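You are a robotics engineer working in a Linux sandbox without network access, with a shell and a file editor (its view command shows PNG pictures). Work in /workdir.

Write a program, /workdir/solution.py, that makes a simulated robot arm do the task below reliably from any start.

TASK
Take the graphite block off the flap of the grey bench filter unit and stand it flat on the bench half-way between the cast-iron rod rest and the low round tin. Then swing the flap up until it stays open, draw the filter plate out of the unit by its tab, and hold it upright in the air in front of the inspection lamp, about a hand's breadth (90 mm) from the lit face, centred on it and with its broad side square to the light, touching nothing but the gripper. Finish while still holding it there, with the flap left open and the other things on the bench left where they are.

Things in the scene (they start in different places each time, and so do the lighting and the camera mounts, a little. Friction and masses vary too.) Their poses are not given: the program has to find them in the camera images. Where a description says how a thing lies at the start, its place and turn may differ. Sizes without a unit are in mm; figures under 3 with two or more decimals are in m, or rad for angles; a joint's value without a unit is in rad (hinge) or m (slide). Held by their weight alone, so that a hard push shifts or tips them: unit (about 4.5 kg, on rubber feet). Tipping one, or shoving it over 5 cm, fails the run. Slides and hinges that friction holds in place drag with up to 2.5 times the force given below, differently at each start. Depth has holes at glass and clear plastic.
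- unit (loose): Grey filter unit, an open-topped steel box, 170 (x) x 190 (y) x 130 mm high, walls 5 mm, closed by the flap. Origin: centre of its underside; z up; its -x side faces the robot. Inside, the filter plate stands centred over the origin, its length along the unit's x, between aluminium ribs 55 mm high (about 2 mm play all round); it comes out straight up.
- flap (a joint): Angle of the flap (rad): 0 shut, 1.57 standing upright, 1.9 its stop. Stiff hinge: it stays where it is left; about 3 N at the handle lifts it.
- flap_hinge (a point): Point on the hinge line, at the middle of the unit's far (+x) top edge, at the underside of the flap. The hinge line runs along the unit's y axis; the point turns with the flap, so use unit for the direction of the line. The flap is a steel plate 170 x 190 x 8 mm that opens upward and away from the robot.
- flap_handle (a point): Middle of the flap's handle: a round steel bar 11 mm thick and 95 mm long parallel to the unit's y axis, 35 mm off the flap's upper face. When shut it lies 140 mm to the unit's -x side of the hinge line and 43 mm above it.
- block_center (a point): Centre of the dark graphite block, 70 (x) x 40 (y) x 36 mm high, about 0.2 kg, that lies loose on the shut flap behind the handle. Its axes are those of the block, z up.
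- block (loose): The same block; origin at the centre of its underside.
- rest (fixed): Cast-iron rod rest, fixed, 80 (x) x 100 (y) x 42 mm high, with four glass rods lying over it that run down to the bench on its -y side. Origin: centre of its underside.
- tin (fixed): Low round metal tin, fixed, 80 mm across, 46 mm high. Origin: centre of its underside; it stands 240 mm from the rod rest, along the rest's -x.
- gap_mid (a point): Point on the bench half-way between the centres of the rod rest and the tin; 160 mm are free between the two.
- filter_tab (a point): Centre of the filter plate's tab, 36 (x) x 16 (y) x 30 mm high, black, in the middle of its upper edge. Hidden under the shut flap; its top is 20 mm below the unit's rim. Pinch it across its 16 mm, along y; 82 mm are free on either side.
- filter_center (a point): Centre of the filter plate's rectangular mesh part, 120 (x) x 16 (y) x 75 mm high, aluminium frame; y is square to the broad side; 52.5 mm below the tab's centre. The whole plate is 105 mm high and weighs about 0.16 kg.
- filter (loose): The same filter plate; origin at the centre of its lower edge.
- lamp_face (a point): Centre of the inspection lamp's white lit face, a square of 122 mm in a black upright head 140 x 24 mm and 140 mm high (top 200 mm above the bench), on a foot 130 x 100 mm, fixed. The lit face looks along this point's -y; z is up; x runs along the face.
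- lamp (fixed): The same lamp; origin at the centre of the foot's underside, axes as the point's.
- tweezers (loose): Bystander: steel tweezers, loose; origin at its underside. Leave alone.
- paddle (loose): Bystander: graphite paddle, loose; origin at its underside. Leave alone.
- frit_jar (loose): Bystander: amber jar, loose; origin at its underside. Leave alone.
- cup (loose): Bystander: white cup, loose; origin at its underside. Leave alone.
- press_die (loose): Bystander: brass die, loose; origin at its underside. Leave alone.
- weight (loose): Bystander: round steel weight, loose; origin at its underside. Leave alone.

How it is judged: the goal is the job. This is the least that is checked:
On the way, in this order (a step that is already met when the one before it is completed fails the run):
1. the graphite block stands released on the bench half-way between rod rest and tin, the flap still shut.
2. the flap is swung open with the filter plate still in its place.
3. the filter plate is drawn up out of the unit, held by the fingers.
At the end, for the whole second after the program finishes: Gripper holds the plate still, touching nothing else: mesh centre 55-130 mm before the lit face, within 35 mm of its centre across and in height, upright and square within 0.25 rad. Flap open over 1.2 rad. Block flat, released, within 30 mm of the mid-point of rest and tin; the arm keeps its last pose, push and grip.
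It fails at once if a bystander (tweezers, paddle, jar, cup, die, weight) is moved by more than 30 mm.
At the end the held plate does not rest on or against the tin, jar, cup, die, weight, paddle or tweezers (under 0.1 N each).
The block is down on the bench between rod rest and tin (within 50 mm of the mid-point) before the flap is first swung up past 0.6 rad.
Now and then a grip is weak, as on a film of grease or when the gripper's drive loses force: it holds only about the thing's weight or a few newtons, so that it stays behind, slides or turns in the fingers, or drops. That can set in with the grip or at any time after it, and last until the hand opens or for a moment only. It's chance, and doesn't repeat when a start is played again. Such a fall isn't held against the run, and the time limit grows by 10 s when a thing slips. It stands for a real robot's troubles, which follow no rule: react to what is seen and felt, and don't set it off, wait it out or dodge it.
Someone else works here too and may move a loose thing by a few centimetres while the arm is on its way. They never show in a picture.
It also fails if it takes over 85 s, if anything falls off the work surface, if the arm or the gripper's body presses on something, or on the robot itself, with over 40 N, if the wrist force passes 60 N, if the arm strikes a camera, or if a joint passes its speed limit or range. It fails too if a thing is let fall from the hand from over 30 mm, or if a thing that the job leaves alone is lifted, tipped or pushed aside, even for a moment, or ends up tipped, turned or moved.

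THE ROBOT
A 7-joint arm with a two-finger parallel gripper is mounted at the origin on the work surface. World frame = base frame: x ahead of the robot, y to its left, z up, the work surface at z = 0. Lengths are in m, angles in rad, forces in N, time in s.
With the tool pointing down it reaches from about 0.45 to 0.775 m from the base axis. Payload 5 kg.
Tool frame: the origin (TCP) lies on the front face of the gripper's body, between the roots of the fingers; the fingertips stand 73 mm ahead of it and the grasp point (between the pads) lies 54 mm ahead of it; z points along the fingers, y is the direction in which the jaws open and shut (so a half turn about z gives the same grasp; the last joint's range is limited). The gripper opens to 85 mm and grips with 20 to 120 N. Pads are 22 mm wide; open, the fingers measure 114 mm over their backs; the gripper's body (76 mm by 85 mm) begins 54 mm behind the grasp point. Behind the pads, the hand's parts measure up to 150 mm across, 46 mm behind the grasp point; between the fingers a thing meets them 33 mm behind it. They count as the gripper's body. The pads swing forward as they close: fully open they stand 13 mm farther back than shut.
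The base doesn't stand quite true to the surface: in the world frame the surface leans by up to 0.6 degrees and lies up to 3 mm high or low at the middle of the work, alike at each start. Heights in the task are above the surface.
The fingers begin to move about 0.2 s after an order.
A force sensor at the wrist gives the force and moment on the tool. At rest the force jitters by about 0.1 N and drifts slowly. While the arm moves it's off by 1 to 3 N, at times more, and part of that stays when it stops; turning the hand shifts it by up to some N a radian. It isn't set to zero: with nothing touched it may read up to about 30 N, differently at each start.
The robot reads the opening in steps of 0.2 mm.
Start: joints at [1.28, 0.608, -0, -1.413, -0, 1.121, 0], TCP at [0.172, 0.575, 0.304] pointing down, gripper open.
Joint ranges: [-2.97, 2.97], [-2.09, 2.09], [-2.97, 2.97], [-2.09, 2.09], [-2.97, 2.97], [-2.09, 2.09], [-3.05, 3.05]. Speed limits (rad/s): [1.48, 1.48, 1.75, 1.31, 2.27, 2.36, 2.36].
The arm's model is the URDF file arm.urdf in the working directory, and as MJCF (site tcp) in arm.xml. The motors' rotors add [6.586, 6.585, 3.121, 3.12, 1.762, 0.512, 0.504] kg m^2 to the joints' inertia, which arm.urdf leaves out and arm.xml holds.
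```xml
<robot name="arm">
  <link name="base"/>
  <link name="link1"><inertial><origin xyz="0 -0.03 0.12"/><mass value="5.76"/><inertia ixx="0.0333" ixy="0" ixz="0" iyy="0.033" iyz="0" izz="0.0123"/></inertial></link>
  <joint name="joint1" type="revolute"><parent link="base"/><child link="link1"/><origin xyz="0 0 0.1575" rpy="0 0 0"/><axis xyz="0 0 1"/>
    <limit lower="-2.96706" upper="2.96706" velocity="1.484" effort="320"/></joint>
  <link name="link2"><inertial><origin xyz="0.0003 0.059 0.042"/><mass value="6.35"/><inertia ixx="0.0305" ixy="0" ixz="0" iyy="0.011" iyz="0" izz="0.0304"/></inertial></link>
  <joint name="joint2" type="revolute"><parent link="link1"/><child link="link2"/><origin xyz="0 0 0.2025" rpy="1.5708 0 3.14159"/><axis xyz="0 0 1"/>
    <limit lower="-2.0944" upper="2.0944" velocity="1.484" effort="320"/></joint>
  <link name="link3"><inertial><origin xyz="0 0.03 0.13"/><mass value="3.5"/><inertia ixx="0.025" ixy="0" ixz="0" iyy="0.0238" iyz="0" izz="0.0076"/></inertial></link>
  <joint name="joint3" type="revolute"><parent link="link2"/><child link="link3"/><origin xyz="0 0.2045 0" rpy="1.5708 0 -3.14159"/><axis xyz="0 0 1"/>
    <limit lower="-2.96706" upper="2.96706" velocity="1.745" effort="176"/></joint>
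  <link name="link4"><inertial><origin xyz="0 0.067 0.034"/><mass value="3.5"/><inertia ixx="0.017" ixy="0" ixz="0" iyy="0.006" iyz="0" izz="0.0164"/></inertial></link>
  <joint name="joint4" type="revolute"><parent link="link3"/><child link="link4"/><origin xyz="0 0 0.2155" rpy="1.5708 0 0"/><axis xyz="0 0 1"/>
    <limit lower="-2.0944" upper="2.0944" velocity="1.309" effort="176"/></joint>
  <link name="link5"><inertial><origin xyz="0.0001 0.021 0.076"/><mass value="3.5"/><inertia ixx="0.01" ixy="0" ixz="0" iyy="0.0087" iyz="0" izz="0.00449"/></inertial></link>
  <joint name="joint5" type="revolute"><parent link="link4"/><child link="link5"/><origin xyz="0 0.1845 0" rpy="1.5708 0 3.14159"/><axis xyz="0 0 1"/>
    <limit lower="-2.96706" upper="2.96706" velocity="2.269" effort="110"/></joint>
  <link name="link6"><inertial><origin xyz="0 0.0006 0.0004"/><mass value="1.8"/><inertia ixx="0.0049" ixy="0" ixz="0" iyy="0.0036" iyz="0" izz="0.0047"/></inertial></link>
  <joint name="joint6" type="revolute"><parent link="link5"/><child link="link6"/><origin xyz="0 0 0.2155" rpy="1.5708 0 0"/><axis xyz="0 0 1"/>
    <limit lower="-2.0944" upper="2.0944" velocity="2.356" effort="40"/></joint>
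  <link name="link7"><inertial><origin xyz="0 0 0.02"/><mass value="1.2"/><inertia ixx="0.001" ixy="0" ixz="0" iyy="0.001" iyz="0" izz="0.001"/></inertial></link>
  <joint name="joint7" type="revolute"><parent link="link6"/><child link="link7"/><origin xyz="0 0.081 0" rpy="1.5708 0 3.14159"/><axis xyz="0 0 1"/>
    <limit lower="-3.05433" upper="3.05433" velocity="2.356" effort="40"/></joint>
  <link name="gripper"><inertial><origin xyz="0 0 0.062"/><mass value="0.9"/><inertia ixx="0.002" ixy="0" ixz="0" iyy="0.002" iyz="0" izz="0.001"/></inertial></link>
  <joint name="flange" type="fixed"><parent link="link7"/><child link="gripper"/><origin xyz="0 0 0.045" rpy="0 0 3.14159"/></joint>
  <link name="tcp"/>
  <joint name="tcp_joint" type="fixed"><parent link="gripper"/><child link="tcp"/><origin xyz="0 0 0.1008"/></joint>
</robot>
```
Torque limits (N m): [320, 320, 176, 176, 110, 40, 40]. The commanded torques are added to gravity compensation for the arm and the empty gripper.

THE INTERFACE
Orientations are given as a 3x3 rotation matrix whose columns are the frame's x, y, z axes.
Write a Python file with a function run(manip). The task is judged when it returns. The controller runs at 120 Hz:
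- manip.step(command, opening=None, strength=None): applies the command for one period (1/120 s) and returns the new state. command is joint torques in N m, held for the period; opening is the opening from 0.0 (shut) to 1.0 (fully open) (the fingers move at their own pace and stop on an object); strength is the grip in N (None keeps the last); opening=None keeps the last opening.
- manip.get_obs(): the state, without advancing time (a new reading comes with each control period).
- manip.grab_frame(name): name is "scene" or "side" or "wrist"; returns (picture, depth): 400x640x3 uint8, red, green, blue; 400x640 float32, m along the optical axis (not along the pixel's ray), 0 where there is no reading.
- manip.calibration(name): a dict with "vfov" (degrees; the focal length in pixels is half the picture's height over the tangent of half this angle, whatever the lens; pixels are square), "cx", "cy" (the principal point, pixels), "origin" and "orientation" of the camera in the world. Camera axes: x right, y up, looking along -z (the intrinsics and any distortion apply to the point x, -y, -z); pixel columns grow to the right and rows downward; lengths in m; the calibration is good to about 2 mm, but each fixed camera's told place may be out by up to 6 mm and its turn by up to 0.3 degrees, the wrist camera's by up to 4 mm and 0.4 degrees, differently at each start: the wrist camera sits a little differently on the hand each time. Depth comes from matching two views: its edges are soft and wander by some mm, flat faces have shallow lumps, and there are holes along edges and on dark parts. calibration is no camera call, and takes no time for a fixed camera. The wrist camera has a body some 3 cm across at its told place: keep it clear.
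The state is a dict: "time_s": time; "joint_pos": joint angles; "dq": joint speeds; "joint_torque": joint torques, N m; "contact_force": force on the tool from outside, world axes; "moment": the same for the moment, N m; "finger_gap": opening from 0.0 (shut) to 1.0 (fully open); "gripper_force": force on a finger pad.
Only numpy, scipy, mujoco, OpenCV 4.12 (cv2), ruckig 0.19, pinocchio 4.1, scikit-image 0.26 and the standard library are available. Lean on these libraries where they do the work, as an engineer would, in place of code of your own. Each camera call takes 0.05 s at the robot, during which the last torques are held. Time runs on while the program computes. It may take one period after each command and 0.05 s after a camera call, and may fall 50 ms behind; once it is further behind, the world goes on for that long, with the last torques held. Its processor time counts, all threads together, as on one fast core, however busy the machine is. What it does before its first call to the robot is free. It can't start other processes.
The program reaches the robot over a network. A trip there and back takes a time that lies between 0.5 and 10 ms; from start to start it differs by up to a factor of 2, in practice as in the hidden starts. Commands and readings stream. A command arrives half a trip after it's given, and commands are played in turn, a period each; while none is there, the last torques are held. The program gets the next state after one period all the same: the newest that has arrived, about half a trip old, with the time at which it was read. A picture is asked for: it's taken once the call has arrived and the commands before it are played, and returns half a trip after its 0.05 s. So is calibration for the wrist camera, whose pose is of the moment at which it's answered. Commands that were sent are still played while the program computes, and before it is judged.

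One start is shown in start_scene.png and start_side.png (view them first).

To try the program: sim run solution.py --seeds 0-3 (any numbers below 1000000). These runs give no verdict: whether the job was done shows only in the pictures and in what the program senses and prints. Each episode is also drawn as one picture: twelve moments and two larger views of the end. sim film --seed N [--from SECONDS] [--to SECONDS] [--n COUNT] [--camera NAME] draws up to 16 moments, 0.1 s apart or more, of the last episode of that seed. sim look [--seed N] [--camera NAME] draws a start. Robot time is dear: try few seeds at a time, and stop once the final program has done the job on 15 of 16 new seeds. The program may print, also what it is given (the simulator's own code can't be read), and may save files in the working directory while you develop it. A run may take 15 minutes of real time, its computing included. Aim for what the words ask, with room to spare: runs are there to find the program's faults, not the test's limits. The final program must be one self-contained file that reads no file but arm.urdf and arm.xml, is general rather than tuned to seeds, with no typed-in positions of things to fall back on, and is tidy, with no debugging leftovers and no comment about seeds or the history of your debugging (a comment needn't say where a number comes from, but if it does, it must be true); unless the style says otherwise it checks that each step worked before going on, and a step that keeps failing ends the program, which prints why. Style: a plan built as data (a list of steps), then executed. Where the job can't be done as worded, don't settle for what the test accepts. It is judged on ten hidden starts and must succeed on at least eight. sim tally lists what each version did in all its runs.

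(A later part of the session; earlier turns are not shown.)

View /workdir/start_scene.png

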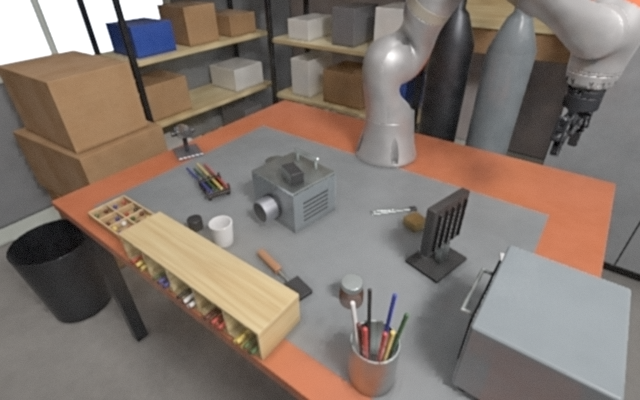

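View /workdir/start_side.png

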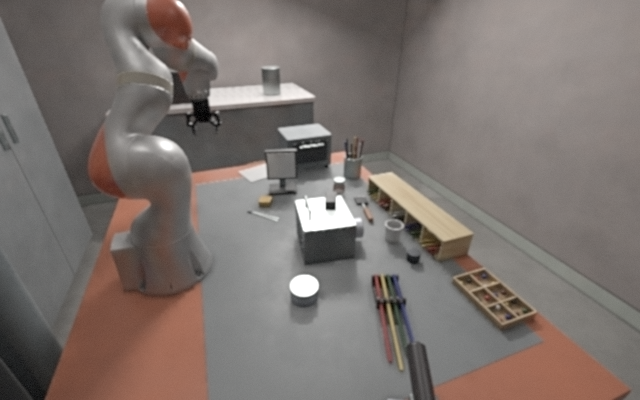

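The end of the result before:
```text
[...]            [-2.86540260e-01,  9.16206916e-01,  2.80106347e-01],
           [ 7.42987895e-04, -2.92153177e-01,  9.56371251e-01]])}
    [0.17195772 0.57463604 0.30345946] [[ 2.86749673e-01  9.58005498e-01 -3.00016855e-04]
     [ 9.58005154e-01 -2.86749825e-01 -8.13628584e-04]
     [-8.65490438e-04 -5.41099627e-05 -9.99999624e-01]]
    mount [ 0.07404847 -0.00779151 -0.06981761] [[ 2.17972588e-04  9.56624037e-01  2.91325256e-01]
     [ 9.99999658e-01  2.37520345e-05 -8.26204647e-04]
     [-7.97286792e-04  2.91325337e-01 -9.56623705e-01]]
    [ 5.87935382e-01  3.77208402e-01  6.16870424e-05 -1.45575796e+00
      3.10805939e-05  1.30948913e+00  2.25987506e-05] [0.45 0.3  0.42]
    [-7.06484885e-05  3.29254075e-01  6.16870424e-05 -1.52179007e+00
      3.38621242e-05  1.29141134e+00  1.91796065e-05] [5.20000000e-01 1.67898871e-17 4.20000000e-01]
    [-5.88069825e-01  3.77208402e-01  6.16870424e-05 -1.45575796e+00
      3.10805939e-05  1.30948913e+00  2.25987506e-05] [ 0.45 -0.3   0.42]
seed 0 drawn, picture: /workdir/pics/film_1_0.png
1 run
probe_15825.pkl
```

```bash
cd /workdir; cat > dev/v.py <<'EOF'
import pickle,sys,numpy as np,cv2
o=pickle.load(open(sys.argv[1],'rb'))
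rows=[]
for f in o['frames']:
    de=f['de']; lo,hi=(0.25,0.7) if f['name']=='wrist' else (0.6,1.6)
    c=cv2.applyColorMap((np.clip((de-lo)/(hi-lo),0,1)*255).astype(np.uint8),cv2.COLORMAP_TURBO); c[de==0]=0
    rows.append(np.hstack([f['im'][...,::-1],c]))
cv2.imwrite('dev/a.png',np.vstack(rows[:3]));cv2.imwrite('dev/b.png',np.vstack(rows[3:6]))
L=np.array(o['log']); np.set_printoptions(precision=4,suppress=True,linewidth=200)
for r in L[::20]: print(r[0].round(3),(r[1:8]-r[8:15])*1000,r[22:29].round(1),r[29:32].round(1),r[35:37])
print(np.unique(np.diff(L[:,0]).round(4),return_counts=True))
EOF
python dev/v.py dev/data/probe*.pkl
```

View /workdir/dev/a.png

View /workdir/dev/b.png

```text
0.167 [ 0.0173  0.0152  0.0588  0.0084 -0.0041 -0.0606  0.0611] [ 0.6  0.3  0.2 -0.   0.   0.  -0. ] [  7.   13.4 -22.3] [0.9998 0.    ]
0.333 [-0.2008 -0.0683  0.0175 -0.0679  0.0802  0.0933  0.0227] [-13.9  -4.5  -2.1  -0.2  -0.1   0.3   0. ] [  4.7  14.3 -22.8] [0.9998 0.    ]
0.5 [-0.2328 -0.0866  0.0723 -0.0843  0.0021  0.1484 -0.0104] [-17.9  -6.8  -2.8  -0.   -0.4   0.4  -0. ] [  4.8  14.7 -22.7] [0.9998 0.    ]
0.667 [-0.2905 -0.1126  0.2873 -0.0979  0.018   0.2083 -0.0066] [-14.6  -6.1  -1.8  -0.3  -0.2   0.4   0. ] [  5.7  15.5 -22.3] [0.9998 0.    ]
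0.833 [-0.4382 -0.1266  0.3434 -0.1293  0.0429  0.1677 -0.0552] [-7.2 -3.4 -0.6 -0.8 -0.1  0.3 -0. ] [  5.4  13.7 -22.4] [0.9998 0.    ]
1.0 [-0.4736 -0.1568  0.4406 -0.0915  0.0416  0.2312 -0.0209] [ 3.3 -0.1  1.6 -0.7  0.1  0.1 -0. ] [  8.5  13.7 -23.1] [0.9998 0.    ]
1.167 [-0.5305 -0.096   0.3424 -0.0861  0.0606  0.236  -0.0208] [10.5  2.6  2.3 -0.5  0.3 -0.1 -0. ] [  8.9  12.3 -22.6] [0.9998 0.    ]
1.333 [-0.41   -0.1362  0.2155 -0.0787 -0.0067  0.1902 -0.0373] [14.   5.8  2.5 -0.5  0.3 -0.2  0. ] [  7.2  11.8 -22.3] [0.9998 0.    ]
1.5 [-0.3646 -0.0885  0.1179 -0.0687  0.0878  0.1977 -0.0102] [11.2  4.6  2.  -0.3  0.2 -0.2 -0. ] [  8.1  12.5 -22.2] [0.9998 0.    ]
1.667 [-0.3191 -0.0982  0.0162 -0.0314 -0.0069  0.0739  0.0154] [-0.8 -0.2 -0.3  0.  -0.1  0.  -0. ] [  7.5  13.4 -22.8] [0.9998 0.    ]
1.833 [-0.0304 -0.0372  0.0287 -0.0302 -0.0258 -0.025  -0.0028] [ 0.4  0.3  0.1  0.  -0.1 -0.   0. ] [  7.5  13.4 -22.9] [0.9998 0.    ]
2.0 [ 0.0376  0.0239  0.0081 -0.0386  0.0491  0.0006 -0.0111] [ 0.1  0.1 -0.   0.1  0.1 -0.  -0. ] [  7.6  13.4 -22.6] [0.9998 0.    ]
2.233 [ 0.0636 -0.1002  0.0173 -0.1481  0.0659 -0.024   0.0201] [ 0.9 -1.7  0.2 -0.5  0.1 -0.   0. ] [  7.3  13.6 -22.8] [0.9998 0.    ]
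2.4 [-0.2321 -0.0287  0.0094 -0.031  -0.0205 -0.0419 -0.0097] [-11.6  -0.7  -1.8  -0.5  -0.2   0.   -0. ] [  6.4  14.6 -22.9] [0.9998 0.    ]
2.567 [-0.2152 -0.0272  0.1616 -0.0497  0.0222 -0.0002  0.0544] [-14.4  -1.7  -2.1  -0.8  -0.2   0.    0. ] [  6.6  14.6 -21.9] [0.9998 0.    ]
2.733 [-0.2645 -0.0756  0.2052 -0.0424  0.0526 -0.0203 -0.0307] [-11.8  -1.1  -1.4  -0.7  -0.2   0.   -0. ] [  8.   15.4 -24. ] [0.9998 0.    ]
2.9 [-0.4151 -0.0382  0.2369 -0.0715  0.1012 -0.0293 -0.0318] [-6.2 -1.4 -0.5 -0.5  0.   0.1 -0. ] [  8.2  13.1 -21.9] [0.9998 0.    ]
3.067 [-0.4645  0.0917  0.3099 -0.1022  0.0671 -0.081  -0.017 ] [ 1.3  0.3  0.7 -0.5  0.1  0.1  0. ] [  7.9  13.3 -22.1] [0.9998 0.    ]
3.233 [-0.4617  0.037   0.1922 -0.0253  0.0371 -0.0348  0.0102] [ 7.7  1.1  1.4 -0.1  0.3  0.1  0. ] [  8.5  11.1 -23.1] [0.9998 0.    ]
3.4 [-0.4293 -0.0255  0.2588 -0.0654  0.1041 -0.043   0.0103] [11.2  0.8  2.   0.2  0.3  0.   0. ] [  6.9  11.  -22. ] [0.9998 0.    ]
3.567 [-0.3202 -0.0612  0.0938 -0.0349  0.067  -0.0487 -0.027 ] [ 8.8  0.1  1.5  0.4  0.2  0.  -0. ] [  7.4  10.9 -22.5] [0.9998 0.    ]
3.733 [-0.2752 -0.0438  0.0153 -0.033  -0.039  -0.0573  0.0047] [-0.7 -0.1 -0.2 -0.1  0.  -0.  -0. ] [  7.4  13.  -22.7] [0.9998 0.    ]
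3.9 [-0.02    0.0024  0.0808  0.0512 -0.0251 -0.0329  0.0189] [ 0.1 -1.2  0.3  0.2  0.   0.   0. ] [  7.5  12.8 -22.6] [0.9998 0.    ]
4.067 [ 0.0166  0.0082  0.0251  0.0207 -0.0302 -0.0552  0.0203] [ 0.2  0.   0.  -0.1 -0.1 -0.  -0. ] [  7.3  13.1 -22.3] [0.9998 0.    ]
4.3 [-0.0481  0.0109 -0.0503  0.0138 -0.0372 -0.0933 -0.0723] [-0.7  0.1 -0.3 -0.   0.1 -0.1 -0.1] [  7.5  13.  -22.5] [0.9998 0.    ]
4.467 [-0.2066  0.0106  0.004   0.0449  0.0122  0.0318 -0.0249] [-11.6   0.9  -1.8   0.6  -0.2   0.   -0. ] [  7.5  14.7 -22.9] [0.9998 0.    ]
4.633 [-0.2079  0.0327  0.0836  0.0448  0.0324 -0.0367 -0.0486] [-14.1   0.7  -2.    0.6  -0.    0.   -0. ] [  8.   14.9 -22.8] [0.9998 0.    ]
4.8 [-0.2846 -0.0272  0.2256  0.0632  0.0855  0.0779 -0.0424] [-11.3   0.9  -1.3   0.5  -0.    0.1  -0. ] [  7.4  13.6 -23.2] [0.9998 0.    ]
4.967 [-0.4152  0.0495  0.2946  0.004   0.0353  0.0572 -0.007 ] [-6.4 -0.  -0.6 -0.1 -0.1  0.1 -0. ] [  8.7  13.  -21.7] [0.9998 0.    ]
5.133 [-0.3945  0.0486  0.2727  0.019   0.0312  0.0639 -0.0476] [ 1.3 -0.9  0.5 -0.3  0.   0.1 -0. ] [  6.2  11.6 -24.2] [0.9998 0.    ]
5.3 [-0.4214  0.0055  0.3485  0.0496  0.0722  0.0314  0.0183] [ 7.8 -1.6  1.6 -0.4  0.1  0.  -0. ] [  8.1  10.5 -23. ] [0.9998 0.    ]
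5.467 [-0.3676  0.0776  0.1999  0.0464  0.0868  0.0287  0.0174] [11.4 -0.8  2.3 -0.5  0.3  0.  -0. ] [  6.   10.8 -22.3] [0.9998 0.    ]
5.633 [-0.2938  0.0194  0.1348  0.078   0.0234  0.0132 -0.0202] [ 9.5 -1.1  1.4 -0.3  0.2  0.  -0. ] [  6.2  11.6 -22.6] [0.9998 0.    ]
5.8 [-0.315   0.0548 -0.0058  0.084   0.0283 -0.0315 -0.0318] [-0.8 -0.2 -0.2  0.1 -0.  -0.  -0. ] [  7.5  12.7 -22.4] [0.9998 0.    ]
5.967 [-0.0386  0.0182  0.0523 -0.0565  0.0363  0.0089 -0.0479] [ 0.1  1.2  0.1 -0.2  0.2 -0.  -0. ] [  7.6  12.5 -22.2] [0.9998 0.    ]
6.133 [ 0.0408  0.018  -0.009   0.0014 -0.022   0.0379  0.0546] [-0.2  0.2 -0.2  0.  -0.   0.   0. ] [  7.6  12.6 -22.7] [0.9998 0.    ]
6.467 [-0.128   0.3664 -0.0527 -0.0214 -0.1441  0.0945 -0.1023] [-1.   2.5 -0.6 -0.2 -0.2  0.1 -0. ] [  7.4  12.6 -22.4] [0.9998 0.    ]
6.633 [-0.0091  0.0628  0.0284  0.0031  0.0406  0.0005  0.0429] [ 0.2 -0.4 -0.   0.1  0.1  0.   0. ] [  7.5  12.7 -22.5] [0.9998 0.    ]
6.8 [-0.0242  0.0161  0.0056  0.0006 -0.0215 -0.0101  0.0012] [ 0.2  0.2  0.2  0.  -0.1  0.   0. ] [  7.3  12.6 -22.4] [0.8173 0.    ]
6.967 [-0.0547 -0.0224  0.0153 -0.0885 -0.0178  0.0053  0.0182] [-0.3 -0.1 -0.1 -0.2  0.   0.  -0. ] [  7.3  12.7 -22.4] [0.5306 0.    ]
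7.133 [ 0.0193  0.0084  0.0166 -0.0379 -0.0461 -0.0227 -0.0223] [ 0.1 -0.5  0.1  0.2 -0.  -0.  -0. ] [  7.2  12.8 -22.5] [0.2216 0.    ]
7.3 [ 0.0465 -0.0327 -0.0123 -0.0071  0.0084 -0.0363  0.031 ] [ 0.   0.3  0.1 -0.1  0.1 -0.   0. ] [  7.5  12.7 -22.4] [0. 0.]
7.467 [ 0.0269  0.0204  0.0759  0.0593  0.0092 -0.0053 -0.0149] [ 0.   0.   0.1  0.2  0.1  0.  -0. ] [  7.4  12.5 -22.5] [0. 0.]
7.633 [ 0.0076  0.0155 -0.0683  0.0203  0.0442 -0.0205 -0.0472] [-0.   0.4 -0.2 -0.   0.1 -0.  -0. ] [  7.5  12.7 -22.5] [0. 0.]
7.867 [ 0.051  -0.0421  0.0585  0.152  -0.1008  0.1142  0.0682] [-0.  -0.8  0.1  0.3 -0.   0.   0. ] [  7.5  12.6 -22.6] [0. 0.]
8.033 [-0.0023 -0.037  -0.0014 -0.0105 -0.0173 -0.0205 -0.067 ] [-0.4 -0.6 -0.1  0.2  0.   0.   0. ] [  7.5  12.5 -22.5] [0. 0.]
8.2 [ 0.0258  0.0151  0.0004 -0.0245 -0.0304  0.0114  0.0615] [ 0.5  0.1  0.2 -0.   0.   0.   0. ] [  7.5  12.6 -22.3] [0.2588 0.    ]
8.367 [-0.0272  0.0292  0.0095 -0.0104  0.0361  0.0116 -0.0393] [ 0.3  0.3  0.2  0.1 -0.   0.  -0. ] [  7.6  12.7 -22.4] [0.5492 0.    ]
8.533 [-0.03   -0.0205 -0.0485 -0.0133 -0.0175  0.0198 -0.0039] [-0.1  0.7  0.  -0.1  0.1 -0.  -0. ] [  7.6  12.8 -22.6] [0.8322 0.    ]
8.7 [-0.0238 -0.05    0.0308  0.0261 -0.0168  0.0262 -0.0336] [-0.4 -0.2  0.   0.1 -0.   0.  -0. ] [  7.5  12.5 -22.4] [0.9998 0.    ]
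8.867 [ 0.0583 -0.004  -0.0332  0.0206  0.0074 -0.0474 -0.0008] [ 0.1 -0.1 -0.1 -0.1 -0.1  0.   0. ] [  7.5  12.7 -22.6] [0.9998 0.    ]
9.033 [ 0.0514 -0.0212 -0.0292 -0.021  -0.059   0.0268  0.0459] [ 0.   0.3 -0.1 -0.2 -0.1  0.   0. ] [  7.4  12.3 -22.3] [0.9998 0.    ]
(array([0.0083, 0.0084, 0.075 , 0.175 ]), array([685, 342,   3,   1]))
```

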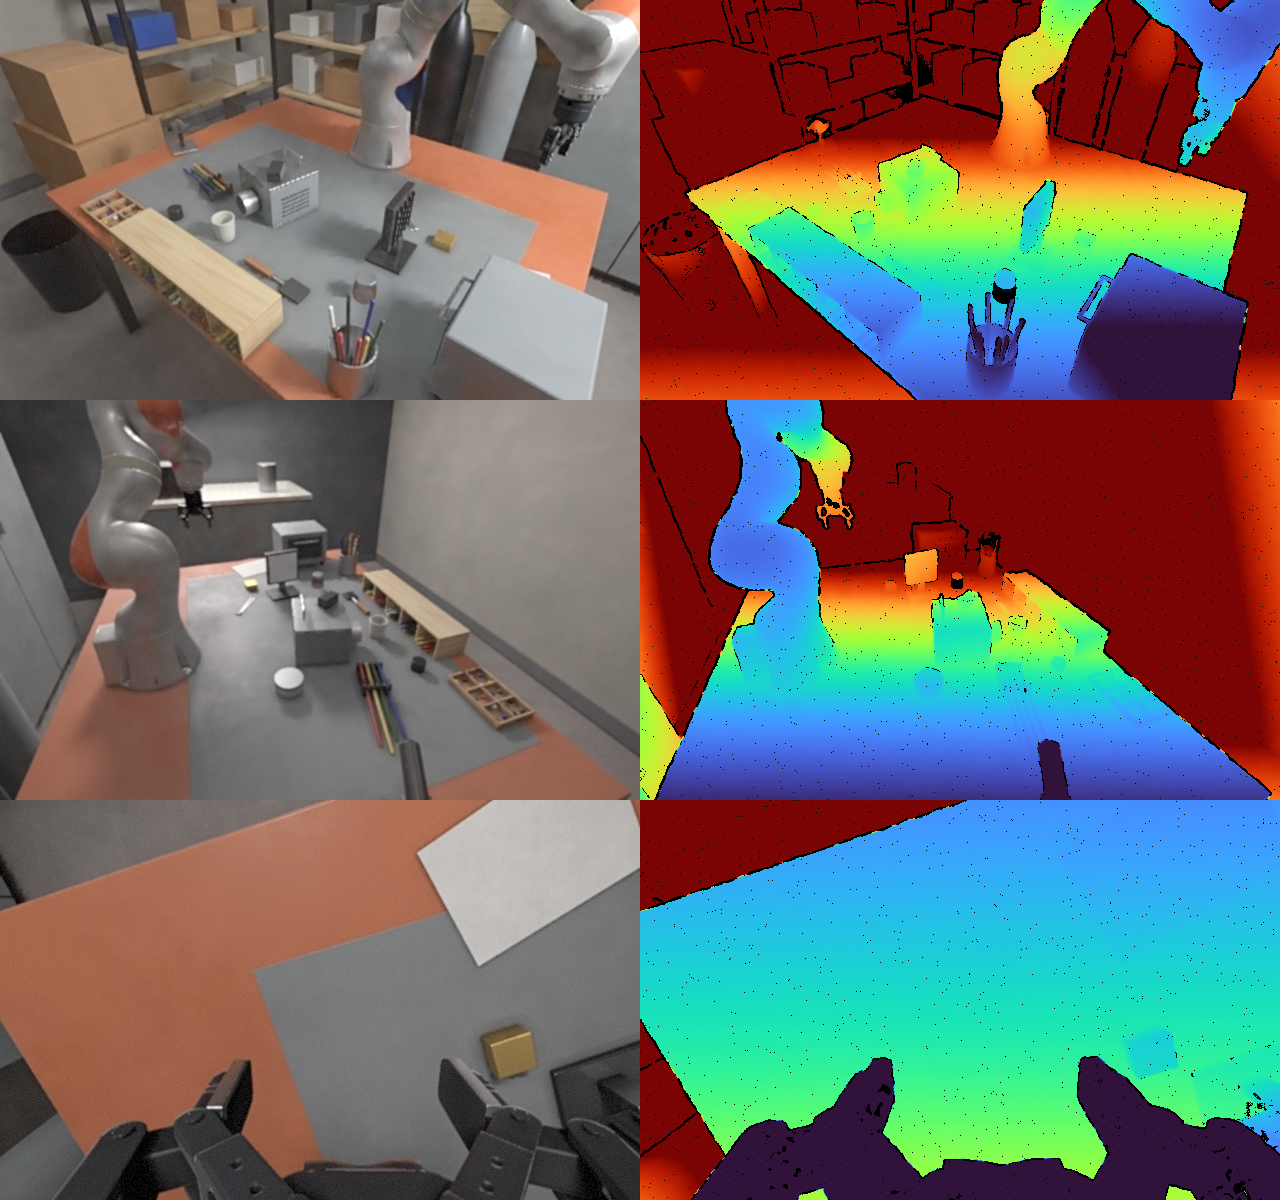

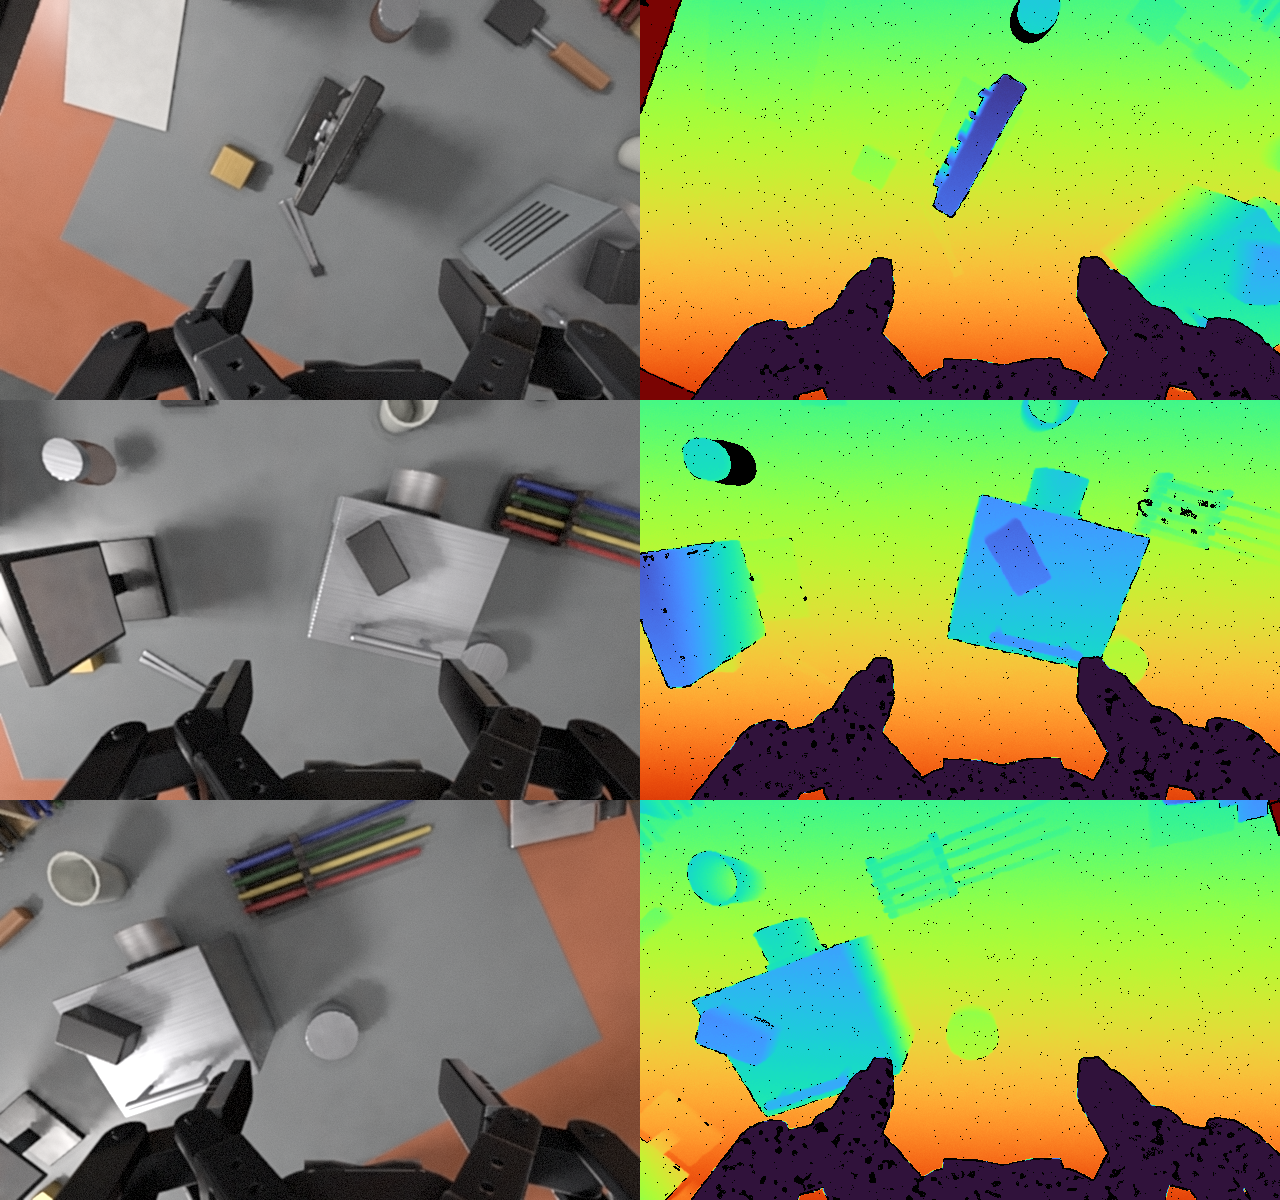

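```bash
cd /workdir; cat > dev/hm.py <<'EOF'
import pickle,sys,numpy as np,cv2
def cloud(f):
    c=f['cal']; de=f['de']; fl=200/np.tan(np.radians(c['vfov'])/2)
    v,u=np.mgrid[:400,:640]
    P=np.stack([(u-c['cx'])/fl*de,-(v-c['cy'])/fl*de,-de],-1)@np.array(c['orientation']).T+c['origin']
    return P,de>0
def hm(f,x0=.2,x1=1.,y0=-.6,y1=.6,r=.002,zmax=.22):
    P,ok=cloud(f); P=P[ok]; P=P[P[:,2]<.3]
    i=((x1-P[:,0])/r).astype(int); j=((y1-P[:,1])/r).astype(int); H,W=int((x1-x0)/r),int((y1-y0)/r)
    k=(i>=0)&(i<H)&(j>=0)&(j<W); Z=np.full((H,W),-1.); np.maximum.at(Z,(i[k],j[k]),P[k,2])
    c=cv2.applyColorMap((np.clip((Z+.01)/zmax,0,1)*255).astype(np.uint8),cv2.COLORMAP_TURBO); c[Z==-1]=0
    return c
if __name__=='__main__':
    o=pickle.load(open(sys.argv[1],'rb')); F=o['frames']
    cv2.imwrite('dev/a.png',np.vstack([np.hstack([hm(F[0]),hm(F[1])]),np.hstack([hm(F[3]),hm(F[4])]),np.hstack([hm(F[5]),hm(F[5],.35,.75,-.6,0,.001,.07)[:400,:600]])]))
    for f in F:
        P,ok=cloud(f); P=P[ok]; P=P[(abs(P[:,2])<.015)&(P[:,0]>.25)&(P[:,0]<.85)&(abs(P[:,1])<.55)]
        if len(P)<100: continue
        for it in range(4):
            A=np.c_[P[:,0]-.55,P[:,1],np.ones(len(P))]; w=np.linalg.lstsq(A,P[:,2],rcond=None)[0]; r=P[:,2]-A@w; P=P[abs(r)<2.5*r.std()]
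        print(f['name'],w.round(4),r.std().round(4))
EOF
python dev/hm.py dev/data/probe*.pkl
```

View /workdir/dev/a.png

```text
scene [-0.0071 -0.0065  0.0032] 0.0016
side [-0.0062 -0.0073 -0.0037] 0.0016
wrist [-0.0085 -0.0113  0.0006] 0.0011
wrist [-0.0079 -0.0073  0.0007] 0.0009
wrist [-0.0057 -0.0047  0.0018] 0.0009
wrist [-0.0024 -0.0038  0.0037] 0.0009
scene [-0.0068 -0.0064  0.0033] 0.0016
side [-0.0064 -0.0075 -0.0039] 0.0015
wrist [-0.0024 -0.0038  0.0037] 0.0009
```

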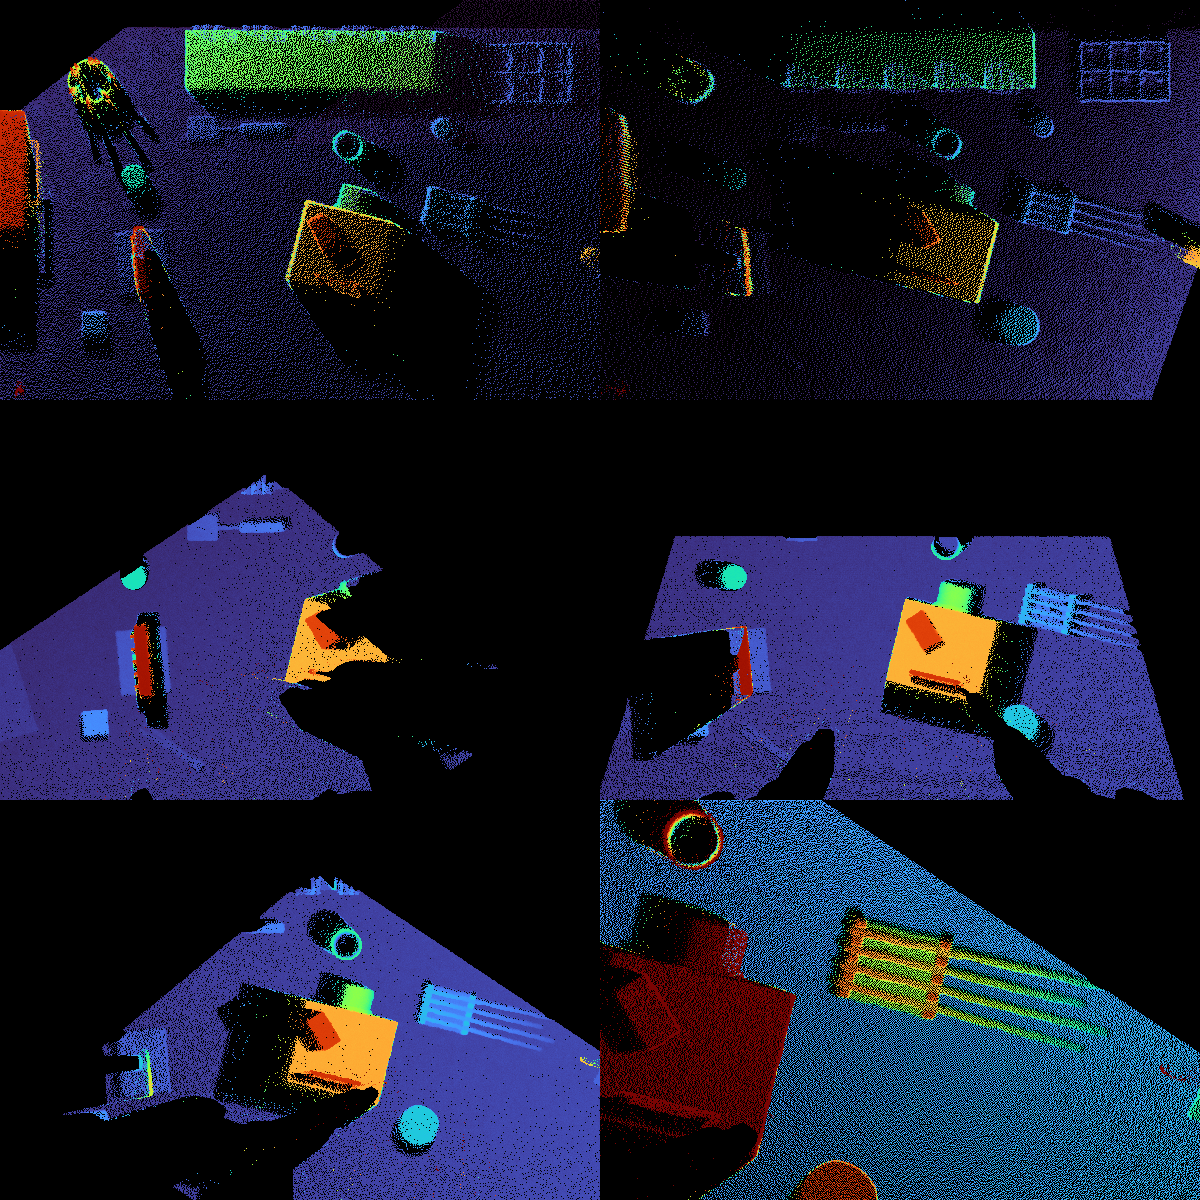

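```bash
cd /workdir; cat > dev/snap.py <<'EOF'
import numpy as np, pickle, time
def run(manip):
    F=[]
    for n in('scene','side','wrist'):
        o=manip.get_obs(); c=manip.calibration(n); im,de=manip.grab_frame(n)
        F.append(dict(name=n,cal=c,im=im,de=de,q=np.array(o['joint_pos']),t=o['time_s']))
    n='dev/data/snap_%d.pkl'%(int(abs(F[0]['cal']['origin'][0])*1e6)); print(n)
    pickle.dump({'frames':F},open(n,'wb'))
EOF
sim run dev/snap.py --seeds 1-9 | grep snap_; cat > dev/v2.py <<'EOF'
import glob,pickle,cv2,numpy as np
from hm import hm
T=[]
for n in sorted(glob.glob('dev/data/snap*')):
    F=pickle.load(open(n,'rb'))['frames']; a,b=hm(F[0],r=.0025),hm(F[1],r=.0025)
    T.append(np.where(b.any(-1,keepdims=True),b,a))
cv2.imwrite('dev/a.png',np.vstack([np.hstack(T[i:i+3]) for i in(0,3,6)]))
EOF
python dev/v2.py
```

View /workdir/dev/a.png

```text
    dev/data/snap_1193151.pkl
    dev/data/snap_1209730.pkl
    dev/data/snap_1208957.pkl
    dev/data/snap_1206527.pkl
    dev/data/snap_1196754.pkl
    dev/data/snap_1192102.pkl
    dev/data/snap_1184605.pkl
    dev/data/snap_1223661.pkl
    dev/data/snap_1197932.pkl
```

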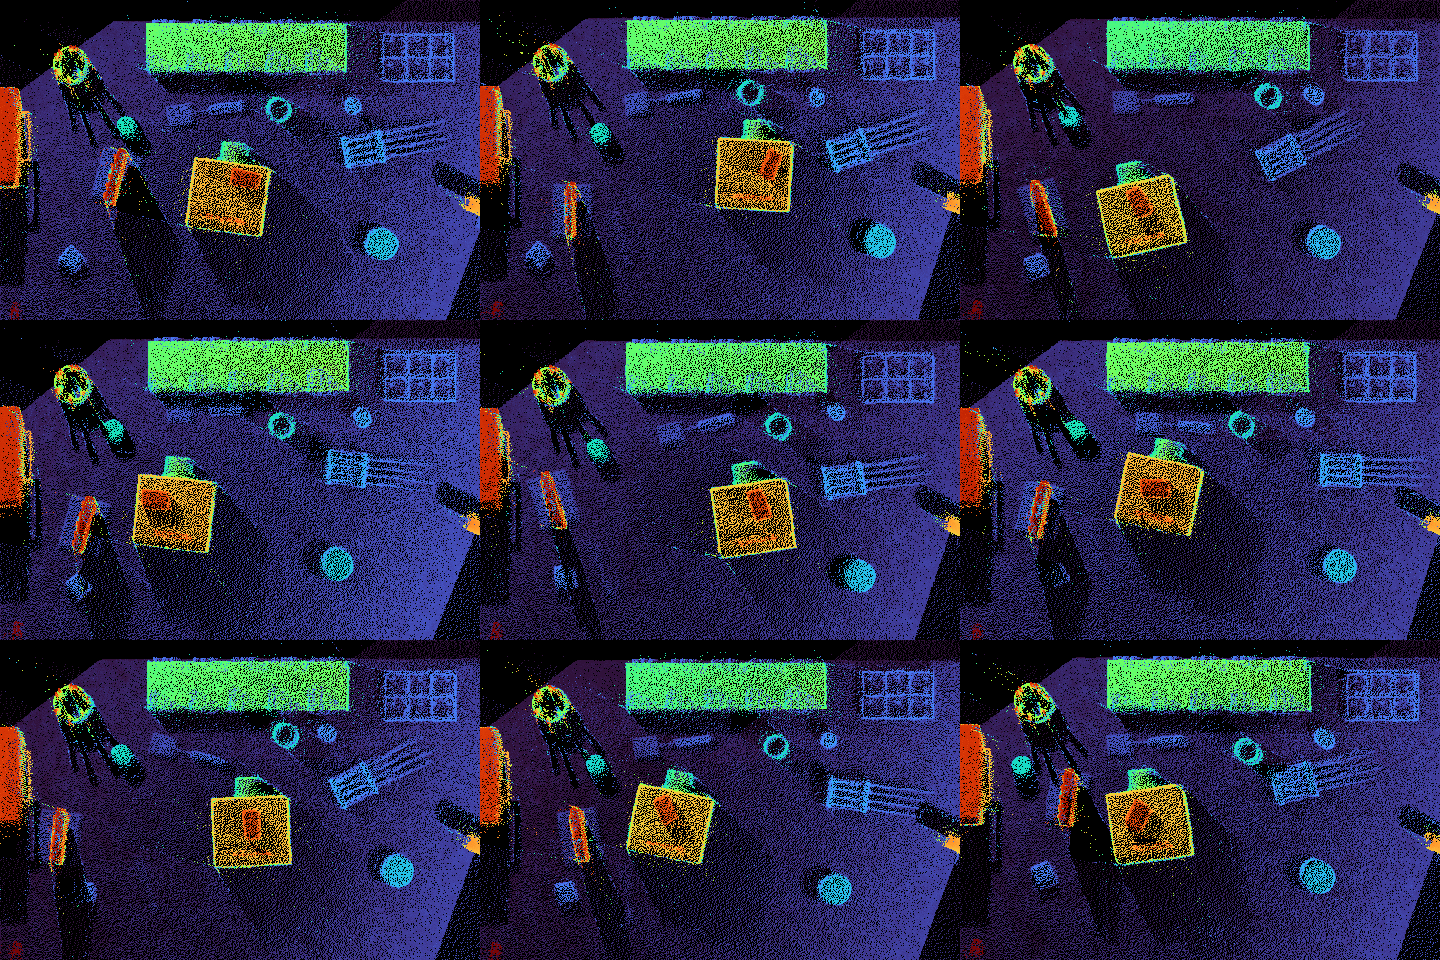

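```bash
cd /workdir; cat > dev/p1.py <<'EOF'
import glob,pickle,cv2,numpy as np,time
from hm import cloud
def pts(f):
    P,ok=cloud(f); de=f['de']
    k=np.ones((3,3),np.uint8); g=cv2.dilate(de,k)-cv2.erode(np.where(ok,de,9).astype('f4'),k)
    ok&=g<.03*de
    r=np.hypot(P[...,0],P[...,1]); ok&=(r>.25)&(r<.9)&(P[...,0]>.2)&(P[...,2]>-.03)&(P[...,2]<.33)
    g=f['im'].mean(-1)[ok]; P=P[ok]; Q=P[abs(P[:,2])<.015][::10]
    for it in range(4):
        A=np.c_[Q[:,:2],np.ones(len(Q))]; w=np.linalg.lstsq(A,Q[:,2],rcond=None)[0]; r=Q[:,2]-A@w; Q=Q[abs(r)<2.5*r.std()]
    P[:,2]-=P[:,:2]@w[:2]+w[2]
    return P
def patches(P,lo,hi,cell=.004):
    P=P[(P[:,2]>lo)&(P[:,2]<hi)]; o=P[:,:2].min(0)-3*cell; ij=((P[:,:2]-o)/cell).astype(int)
    G=np.zeros(ij.max(0)+4,np.uint8); G[ij[:,0],ij[:,1]]=1
    G=cv2.morphologyEx(G,cv2.MORPH_CLOSE,np.ones((3,3),np.uint8)); G=cv2.morphologyEx(G,cv2.MORPH_OPEN,np.ones((3,3),np.uint8))
    n,L=cv2.connectedComponents(G); l=L[ij[:,0],ij[:,1]]; out=[]
    for k in range(1,n):
        Q=P[l==k]
        if len(Q)<30: continue
        c,s,a=cv2.minAreaRect(Q[:,:2].astype('f4')); a=np.radians(a)
        if s[0]<s[1]: s=s[::-1]; a+=np.pi/2
        out.append((np.array(c),np.array(s),a,(L==k).sum()*cell**2,Q))
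    return out
np.set_printoptions(precision=3,suppress=True)
for n in sorted(glob.glob('dev/data/snap*')):
    F=pickle.load(open(n,'rb'))['frames']; P=np.vstack([pts(f) for f in F[:2]]); print(n)
    r={}
    for nm,lo,hi,sz in[('unit',.130,.146,(.19,.17)),('lamp',.186,.208,(.14,.028)),('tin',.039,.053,(.08,.08))]:
        c=sorted(patches(P,lo,hi),key=lambda p:abs(p[1]-sz).max()); r[nm]=c[0]
        print('  ',nm,[(p[0],p[1],round(p[2],2),round(p[3]/p[1].prod(),2)) for p in c[:2]])
    u,l=r['unit'],r['lamp']; a=(u[2])%np.pi-np.pi/2; b=(l[2]+np.pi/2)%np.pi-np.pi/2
    R=lambda a:np.array([[np.cos(a),-np.sin(a)],[np.sin(a),np.cos(a)]])
    print('   unit +y corners in lamp frame',[ (R(b).T@(u[0]+R(a)@[x,.095]-l[0])+[0,.012]) for x in(-.085,.085)],round(a,2),round(b,2))
EOF
python dev/p1.py
```

```text
dev/data/snap_1184605.pkl
   unit [(array([0.509, 0.03 ]), array([0.194, 0.174]), np.float64(1.43), np.float64(0.92)), (array([ 0.481, -0.597]), array([0.079, 0.034]), np.float64(1.21), np.float64(0.85))]
   lamp [(array([0.561, 0.307]), array([0.132, 0.03 ]), np.float64(2.86), np.float64(0.93)), (array([0.593, 0.6  ]), array([0.217, 0.113]), np.float64(2.36), np.float64(0.59))]
   tin [(array([ 0.39 , -0.354]), array([0.082, 0.072]), np.float64(0.98), np.float64(0.87)), (array([0.564, 0.32 ]), array([0.027, 0.017]), np.float64(3.05), np.float64(1.04))]
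   unit +y corners in lamp frame [array([-0.072, -0.186]), array([ 0.096, -0.163])] -0.14 -0.28
dev/data/snap_1192102.pkl
   unit [(array([ 0.563, -0.088]), array([0.2  , 0.175]), np.float64(1.52), np.float64(0.89)), (array([ 0.487, -0.601]), array([0.077, 0.044]), np.float64(1.2), np.float64(0.76))]
   lamp [(array([0.477, 0.371]), array([0.139, 0.027]), np.float64(0.04), np.float64(0.84)), (array([0.624, 0.63 ]), array([0.164, 0.152]), np.float64(3.11), np.float64(0.58))]
   tin [(array([ 0.397, -0.402]), array([0.079, 0.075]), np.float64(2.87), np.float64(0.87)), (array([ 0.614, -0.282]), array([0.068, 0.017]), np.float64(0.26), np.float64(0.89))]
   unit +y corners in lamp frame [array([-0.01 , -0.347]), array([ 0.16 , -0.362])] -0.05 0.04
dev/data/snap_1193151.pkl
   unit [(array([0.459, 0.147]), array([0.199, 0.177]), np.float64(1.8), np.float64(0.88)), (array([ 0.485, -0.598]), array([0.081, 0.035]), np.float64(1.12), np.float64(0.82))]
   lamp [(array([0.481, 0.39 ]), array([0.142, 0.029]), np.float64(0.33), np.float64(0.86)), (array([0.624, 0.629]), array([0.162, 0.157]), np.float64(3.14), np.float64(0.59))]
   tin [(array([ 0.395, -0.31 ]), array([0.085, 0.072]), np.float64(0.86), np.float64(0.88)), (array([ 0.746, -0.194]), array([0.041, 0.016]), np.float64(2.68), np.float64(0.94))]
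   unit +y corners in lamp frame [array([-0.173, -0.107]), array([-0.004, -0.125])] 0.23 0.33
dev/data/snap_1196754.pkl
   unit [(array([0.518, 0.166]), array([0.193, 0.177]), np.float64(1.47), np.float64(0.9)), (array([ 0.486, -0.6  ]), array([0.066, 0.042]), np.float64(1.25), np.float64(0.88))]
   lamp [(array([0.486, 0.39 ]), array([0.147, 0.032]), np.float64(2.9), np.float64(0.87)), (array([0.622, 0.63 ]), array([0.168, 0.159]), np.float64(0.02), np.float64(0.57))]
   tin [(array([ 0.391, -0.242]), array([0.083, 0.076]), np.float64(0.72), np.float64(0.86)), (array([ 0.715, -0.117]), array([0.029, 0.018]), np.float64(2.68), np.float64(0.88))]
   unit +y corners in lamp frame [array([-0.012, -0.115]), array([ 0.156, -0.092])] -0.1 -0.24
dev/data/snap_1197932.pkl
   unit [(array([ 0.505, -0.083]), array([0.195, 0.177]), np.float64(1.71), np.float64(0.91)), (array([ 0.479, -0.595]), array([0.075, 0.035]), np.float64(0.98), np.float64(0.86))]
   lamp [(array([0.548, 0.415]), array([0.148, 0.031]), np.float64(0.31), np.float64(0.84)), (array([0.593, 0.598]), array([0.213, 0.116]), np.float64(2.37), np.float64(0.62))]
   tin [(array([ 0.361, -0.349]), array([0.079, 0.073]), np.float64(1.31), np.float64(0.86)), (array([ 0.719, -0.166]), array([0.045, 0.02 ]), np.float64(2.66), np.float64(0.75))]
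   unit +y corners in lamp frame [array([-0.259, -0.342]), array([-0.092, -0.371])] 0.14 0.31
dev/data/snap_1206527.pkl
   unit [(array([0.565, 0.103]), array([0.197, 0.174]), np.float64(1.36), np.float64(0.91)), (array([ 0.483, -0.596]), array([0.076, 0.034]), np.float64(1.08), np.float64(0.86))]
   lamp [(array([0.529, 0.399]), array([0.137, 0.036]), np.float64(2.91), np.float64(0.88)), (array([0.591, 0.6  ]), array([0.22 , 0.115]), np.float64(2.36), np.float64(0.62))]
   tin [(array([ 0.385, -0.352]), array([0.083, 0.073]), np.float64(0.56), np.float64(0.85)), (array([ 0.754, -0.085]), array([0.045, 0.019]), np.float64(2.43), np.float64(0.84))]
   unit +y corners in lamp frame [array([ 0.016, -0.175]), array([ 0.186, -0.171])] -0.21 -0.23
dev/data/snap_1208957.pkl
   unit [(array([ 0.522, -0.028]), array([0.194, 0.174]), np.float64(1.62), np.float64(0.91)), (array([ 0.484, -0.594]), array([0.073, 0.037]), np.float64(0.97), np.float64(0.8))]
   lamp [(array([0.512, 0.454]), array([0.13 , 0.041]), np.float64(3.01), np.float64(0.79)), (array([0.624, 0.628]), array([0.159, 0.155]), np.float64(3.13), np.float64(0.6))]
   tin [(array([ 0.422, -0.394]), array([0.082, 0.074]), np.float64(0.93), np.float64(0.86)), (array([ 0.746, -0.132]), array([0.048, 0.018]), np.float64(2.43), np.float64(0.87))]
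   unit +y corners in lamp frame [array([-0.028, -0.387]), array([ 0.139, -0.356])] 0.05 -0.13
dev/data/snap_1209730.pkl
   unit [(array([0.539, 0.126]), array([0.194, 0.17 ]), np.float64(1.37), np.float64(0.91)), (array([ 0.487, -0.596]), array([0.073, 0.029]), np.float64(1.25), np.float64(0.94))]
   lamp [(array([0.517, 0.354]), array([0.132, 0.034]), np.float64(0.18), np.float64(0.82)), (array([0.622, 0.632]), array([0.157, 0.15 ]), np.float64(3.13), np.float64(0.61))]
   tin [(array([ 0.377, -0.289]), array([0.078, 0.077]), np.float64(0.72), np.float64(0.86)), (array([ 0.717, -0.16 ]), array([0.031, 0.015]), np.float64(2.28), np.float64(1.0))]
   unit +y corners in lamp frame [array([-0.063, -0.097]), array([ 0.095, -0.16 ])] -0.2 0.18
dev/data/snap_1223661.pkl
   unit [(array([0.539, 0.126]), array([0.2  , 0.181]), np.float64(1.71), np.float64(0.85)), (array([ 0.483, -0.599]), array([0.095, 0.037]), np.float64(1.02), np.float64(0.76))]
   lamp [(array([0.606, 0.328]), array([0.144, 0.035]), np.float64(3.04), np.float64(0.95)), (array([0.624, 0.622]), array([0.169, 0.15 ]), np.float64(3.13), np.float64(0.6))]
   tin [(array([ 0.41 , -0.293]), array([0.093, 0.073]), np.float64(1.05), np.float64(0.84)), (array([ 0.737, -0.104]), array([0.05 , 0.027]), np.float64(2.28), np.float64(0.68))]
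   unit +y corners in lamp frame [array([-0.151, -0.124]), array([ 0.014, -0.083])] 0.14 -0.1
```

```bash
cd /workdir; cat > dev/p2.py <<'EOF'
import glob,pickle,cv2,numpy as np
from hm import cloud
F=pickle.load(open(glob.glob('dev/data/probe*')[0],'rb'))['frames']
def plot(P,ax,lo,hi,s=2500,col=2,cr=(0,.05)):
    W,H=int((hi[0]-lo[0])*s),int((hi[1]-lo[1])*s); I=np.zeros((H,W,3),np.uint8)
    P=P[np.argsort(P[:,col])]
    C=cv2.applyColorMap((np.clip((P[:,col]-cr[0])/(cr[1]-cr[0]),0,1)*255).astype(np.uint8)[:,None],cv2.COLORMAP_TURBO)[:,0]
    for p,c in zip(P,C): cv2.circle(I,(int((p[ax[0]]-lo[0])*s),int((hi[1]-p[ax[1]])*s)),1,c.tolist(),-1)
    return I
P=np.vstack([cloud(f)[0][cloud(f)[1]] for f in F[4:6]])
a=-.22; R=np.array([[np.cos(a),-np.sin(a),0],[np.sin(a),np.cos(a),0],[0,0,1]])
Q=(P-[.585,-.295,.003])@R; Q=Q[(abs(Q[:,0])<.07)&(Q[:,1]<.08)&(Q[:,1]>-.22)&(Q[:,2]<.06)]
A=plot(Q,(1,0),(-.22,-.07),(.08,.07)); B=plot(Q[Q[:,2]>.003],(1,2),(-.22,0),(.08,.06),col=0,cr=(-.05,.05))
Q=(P-[.505,-.085,.003])@R; Q=Q[(abs(Q[:,0])<.15)&(abs(Q[:,1])<.11)&(Q[:,2]>.005)&(Q[:,2]<.2)]
C=plot(Q,(0,2),(-.15,0),(.15,.2),col=1,cr=(-.1,.1));D=plot(Q,(0,1),(-.15,-.11),(.15,.11),cr=(.05,.19))
w=min(x.shape[1] for x in(A,B,C,D)); L=np.vstack([A[:,:w],B[:,:w],C[:,:w]]); D=np.vstack([D,np.zeros((L.shape[0]-D.shape[0],D.shape[1],3),np.uint8)])
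cv2.imwrite('dev/a.png',np.hstack([L,D]))
EOF
python dev/p2.py
```

View /workdir/dev/a.png

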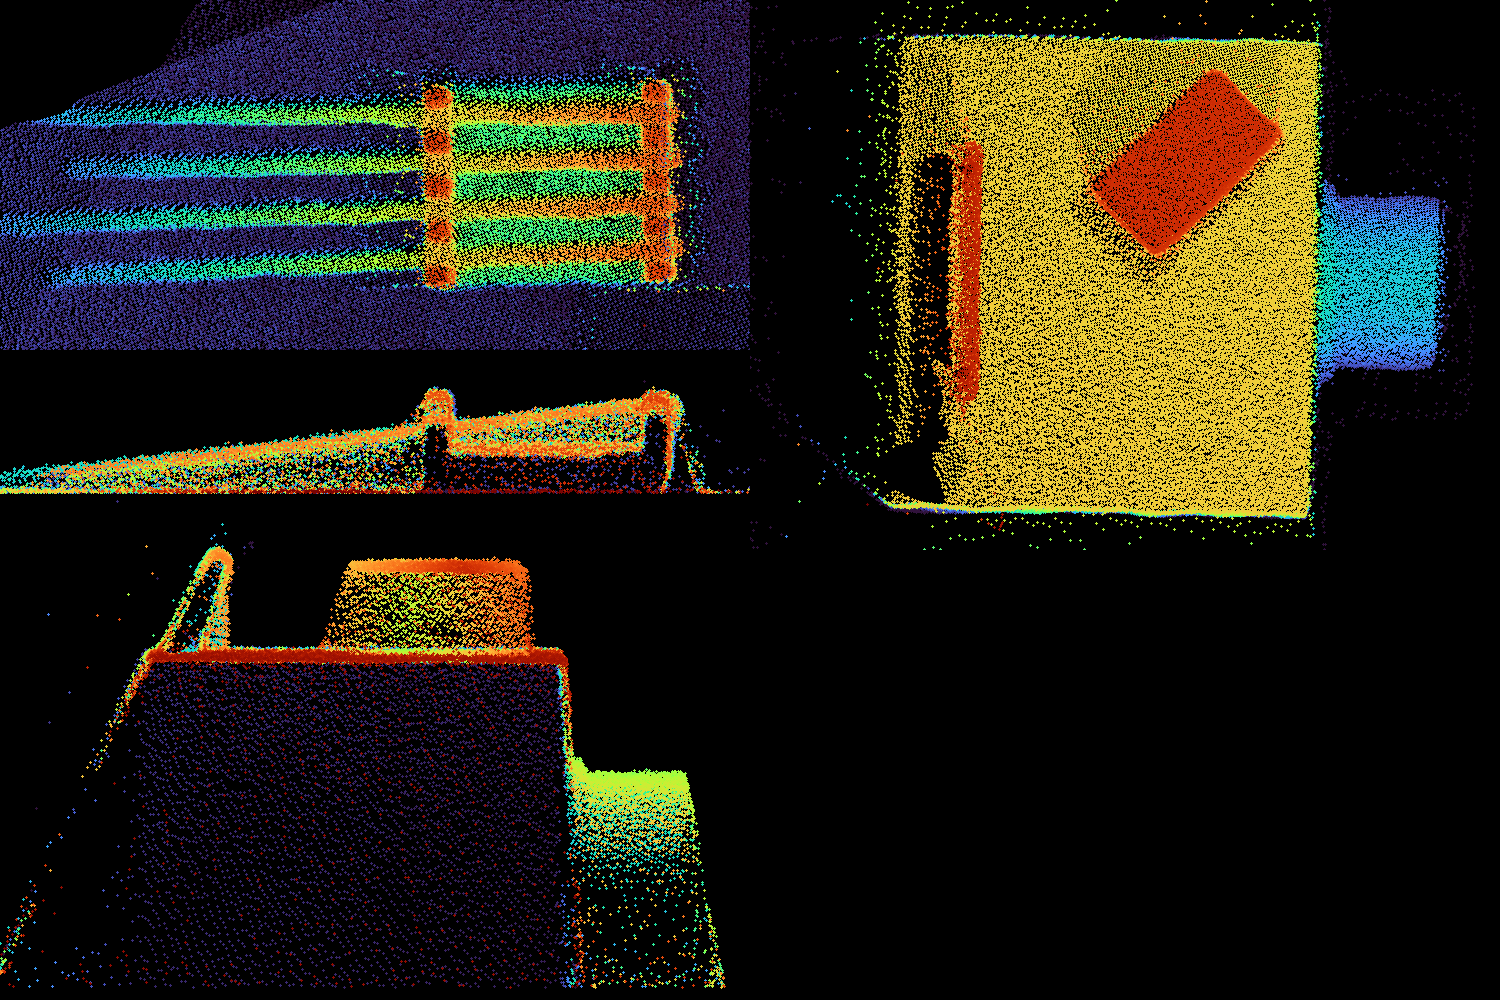

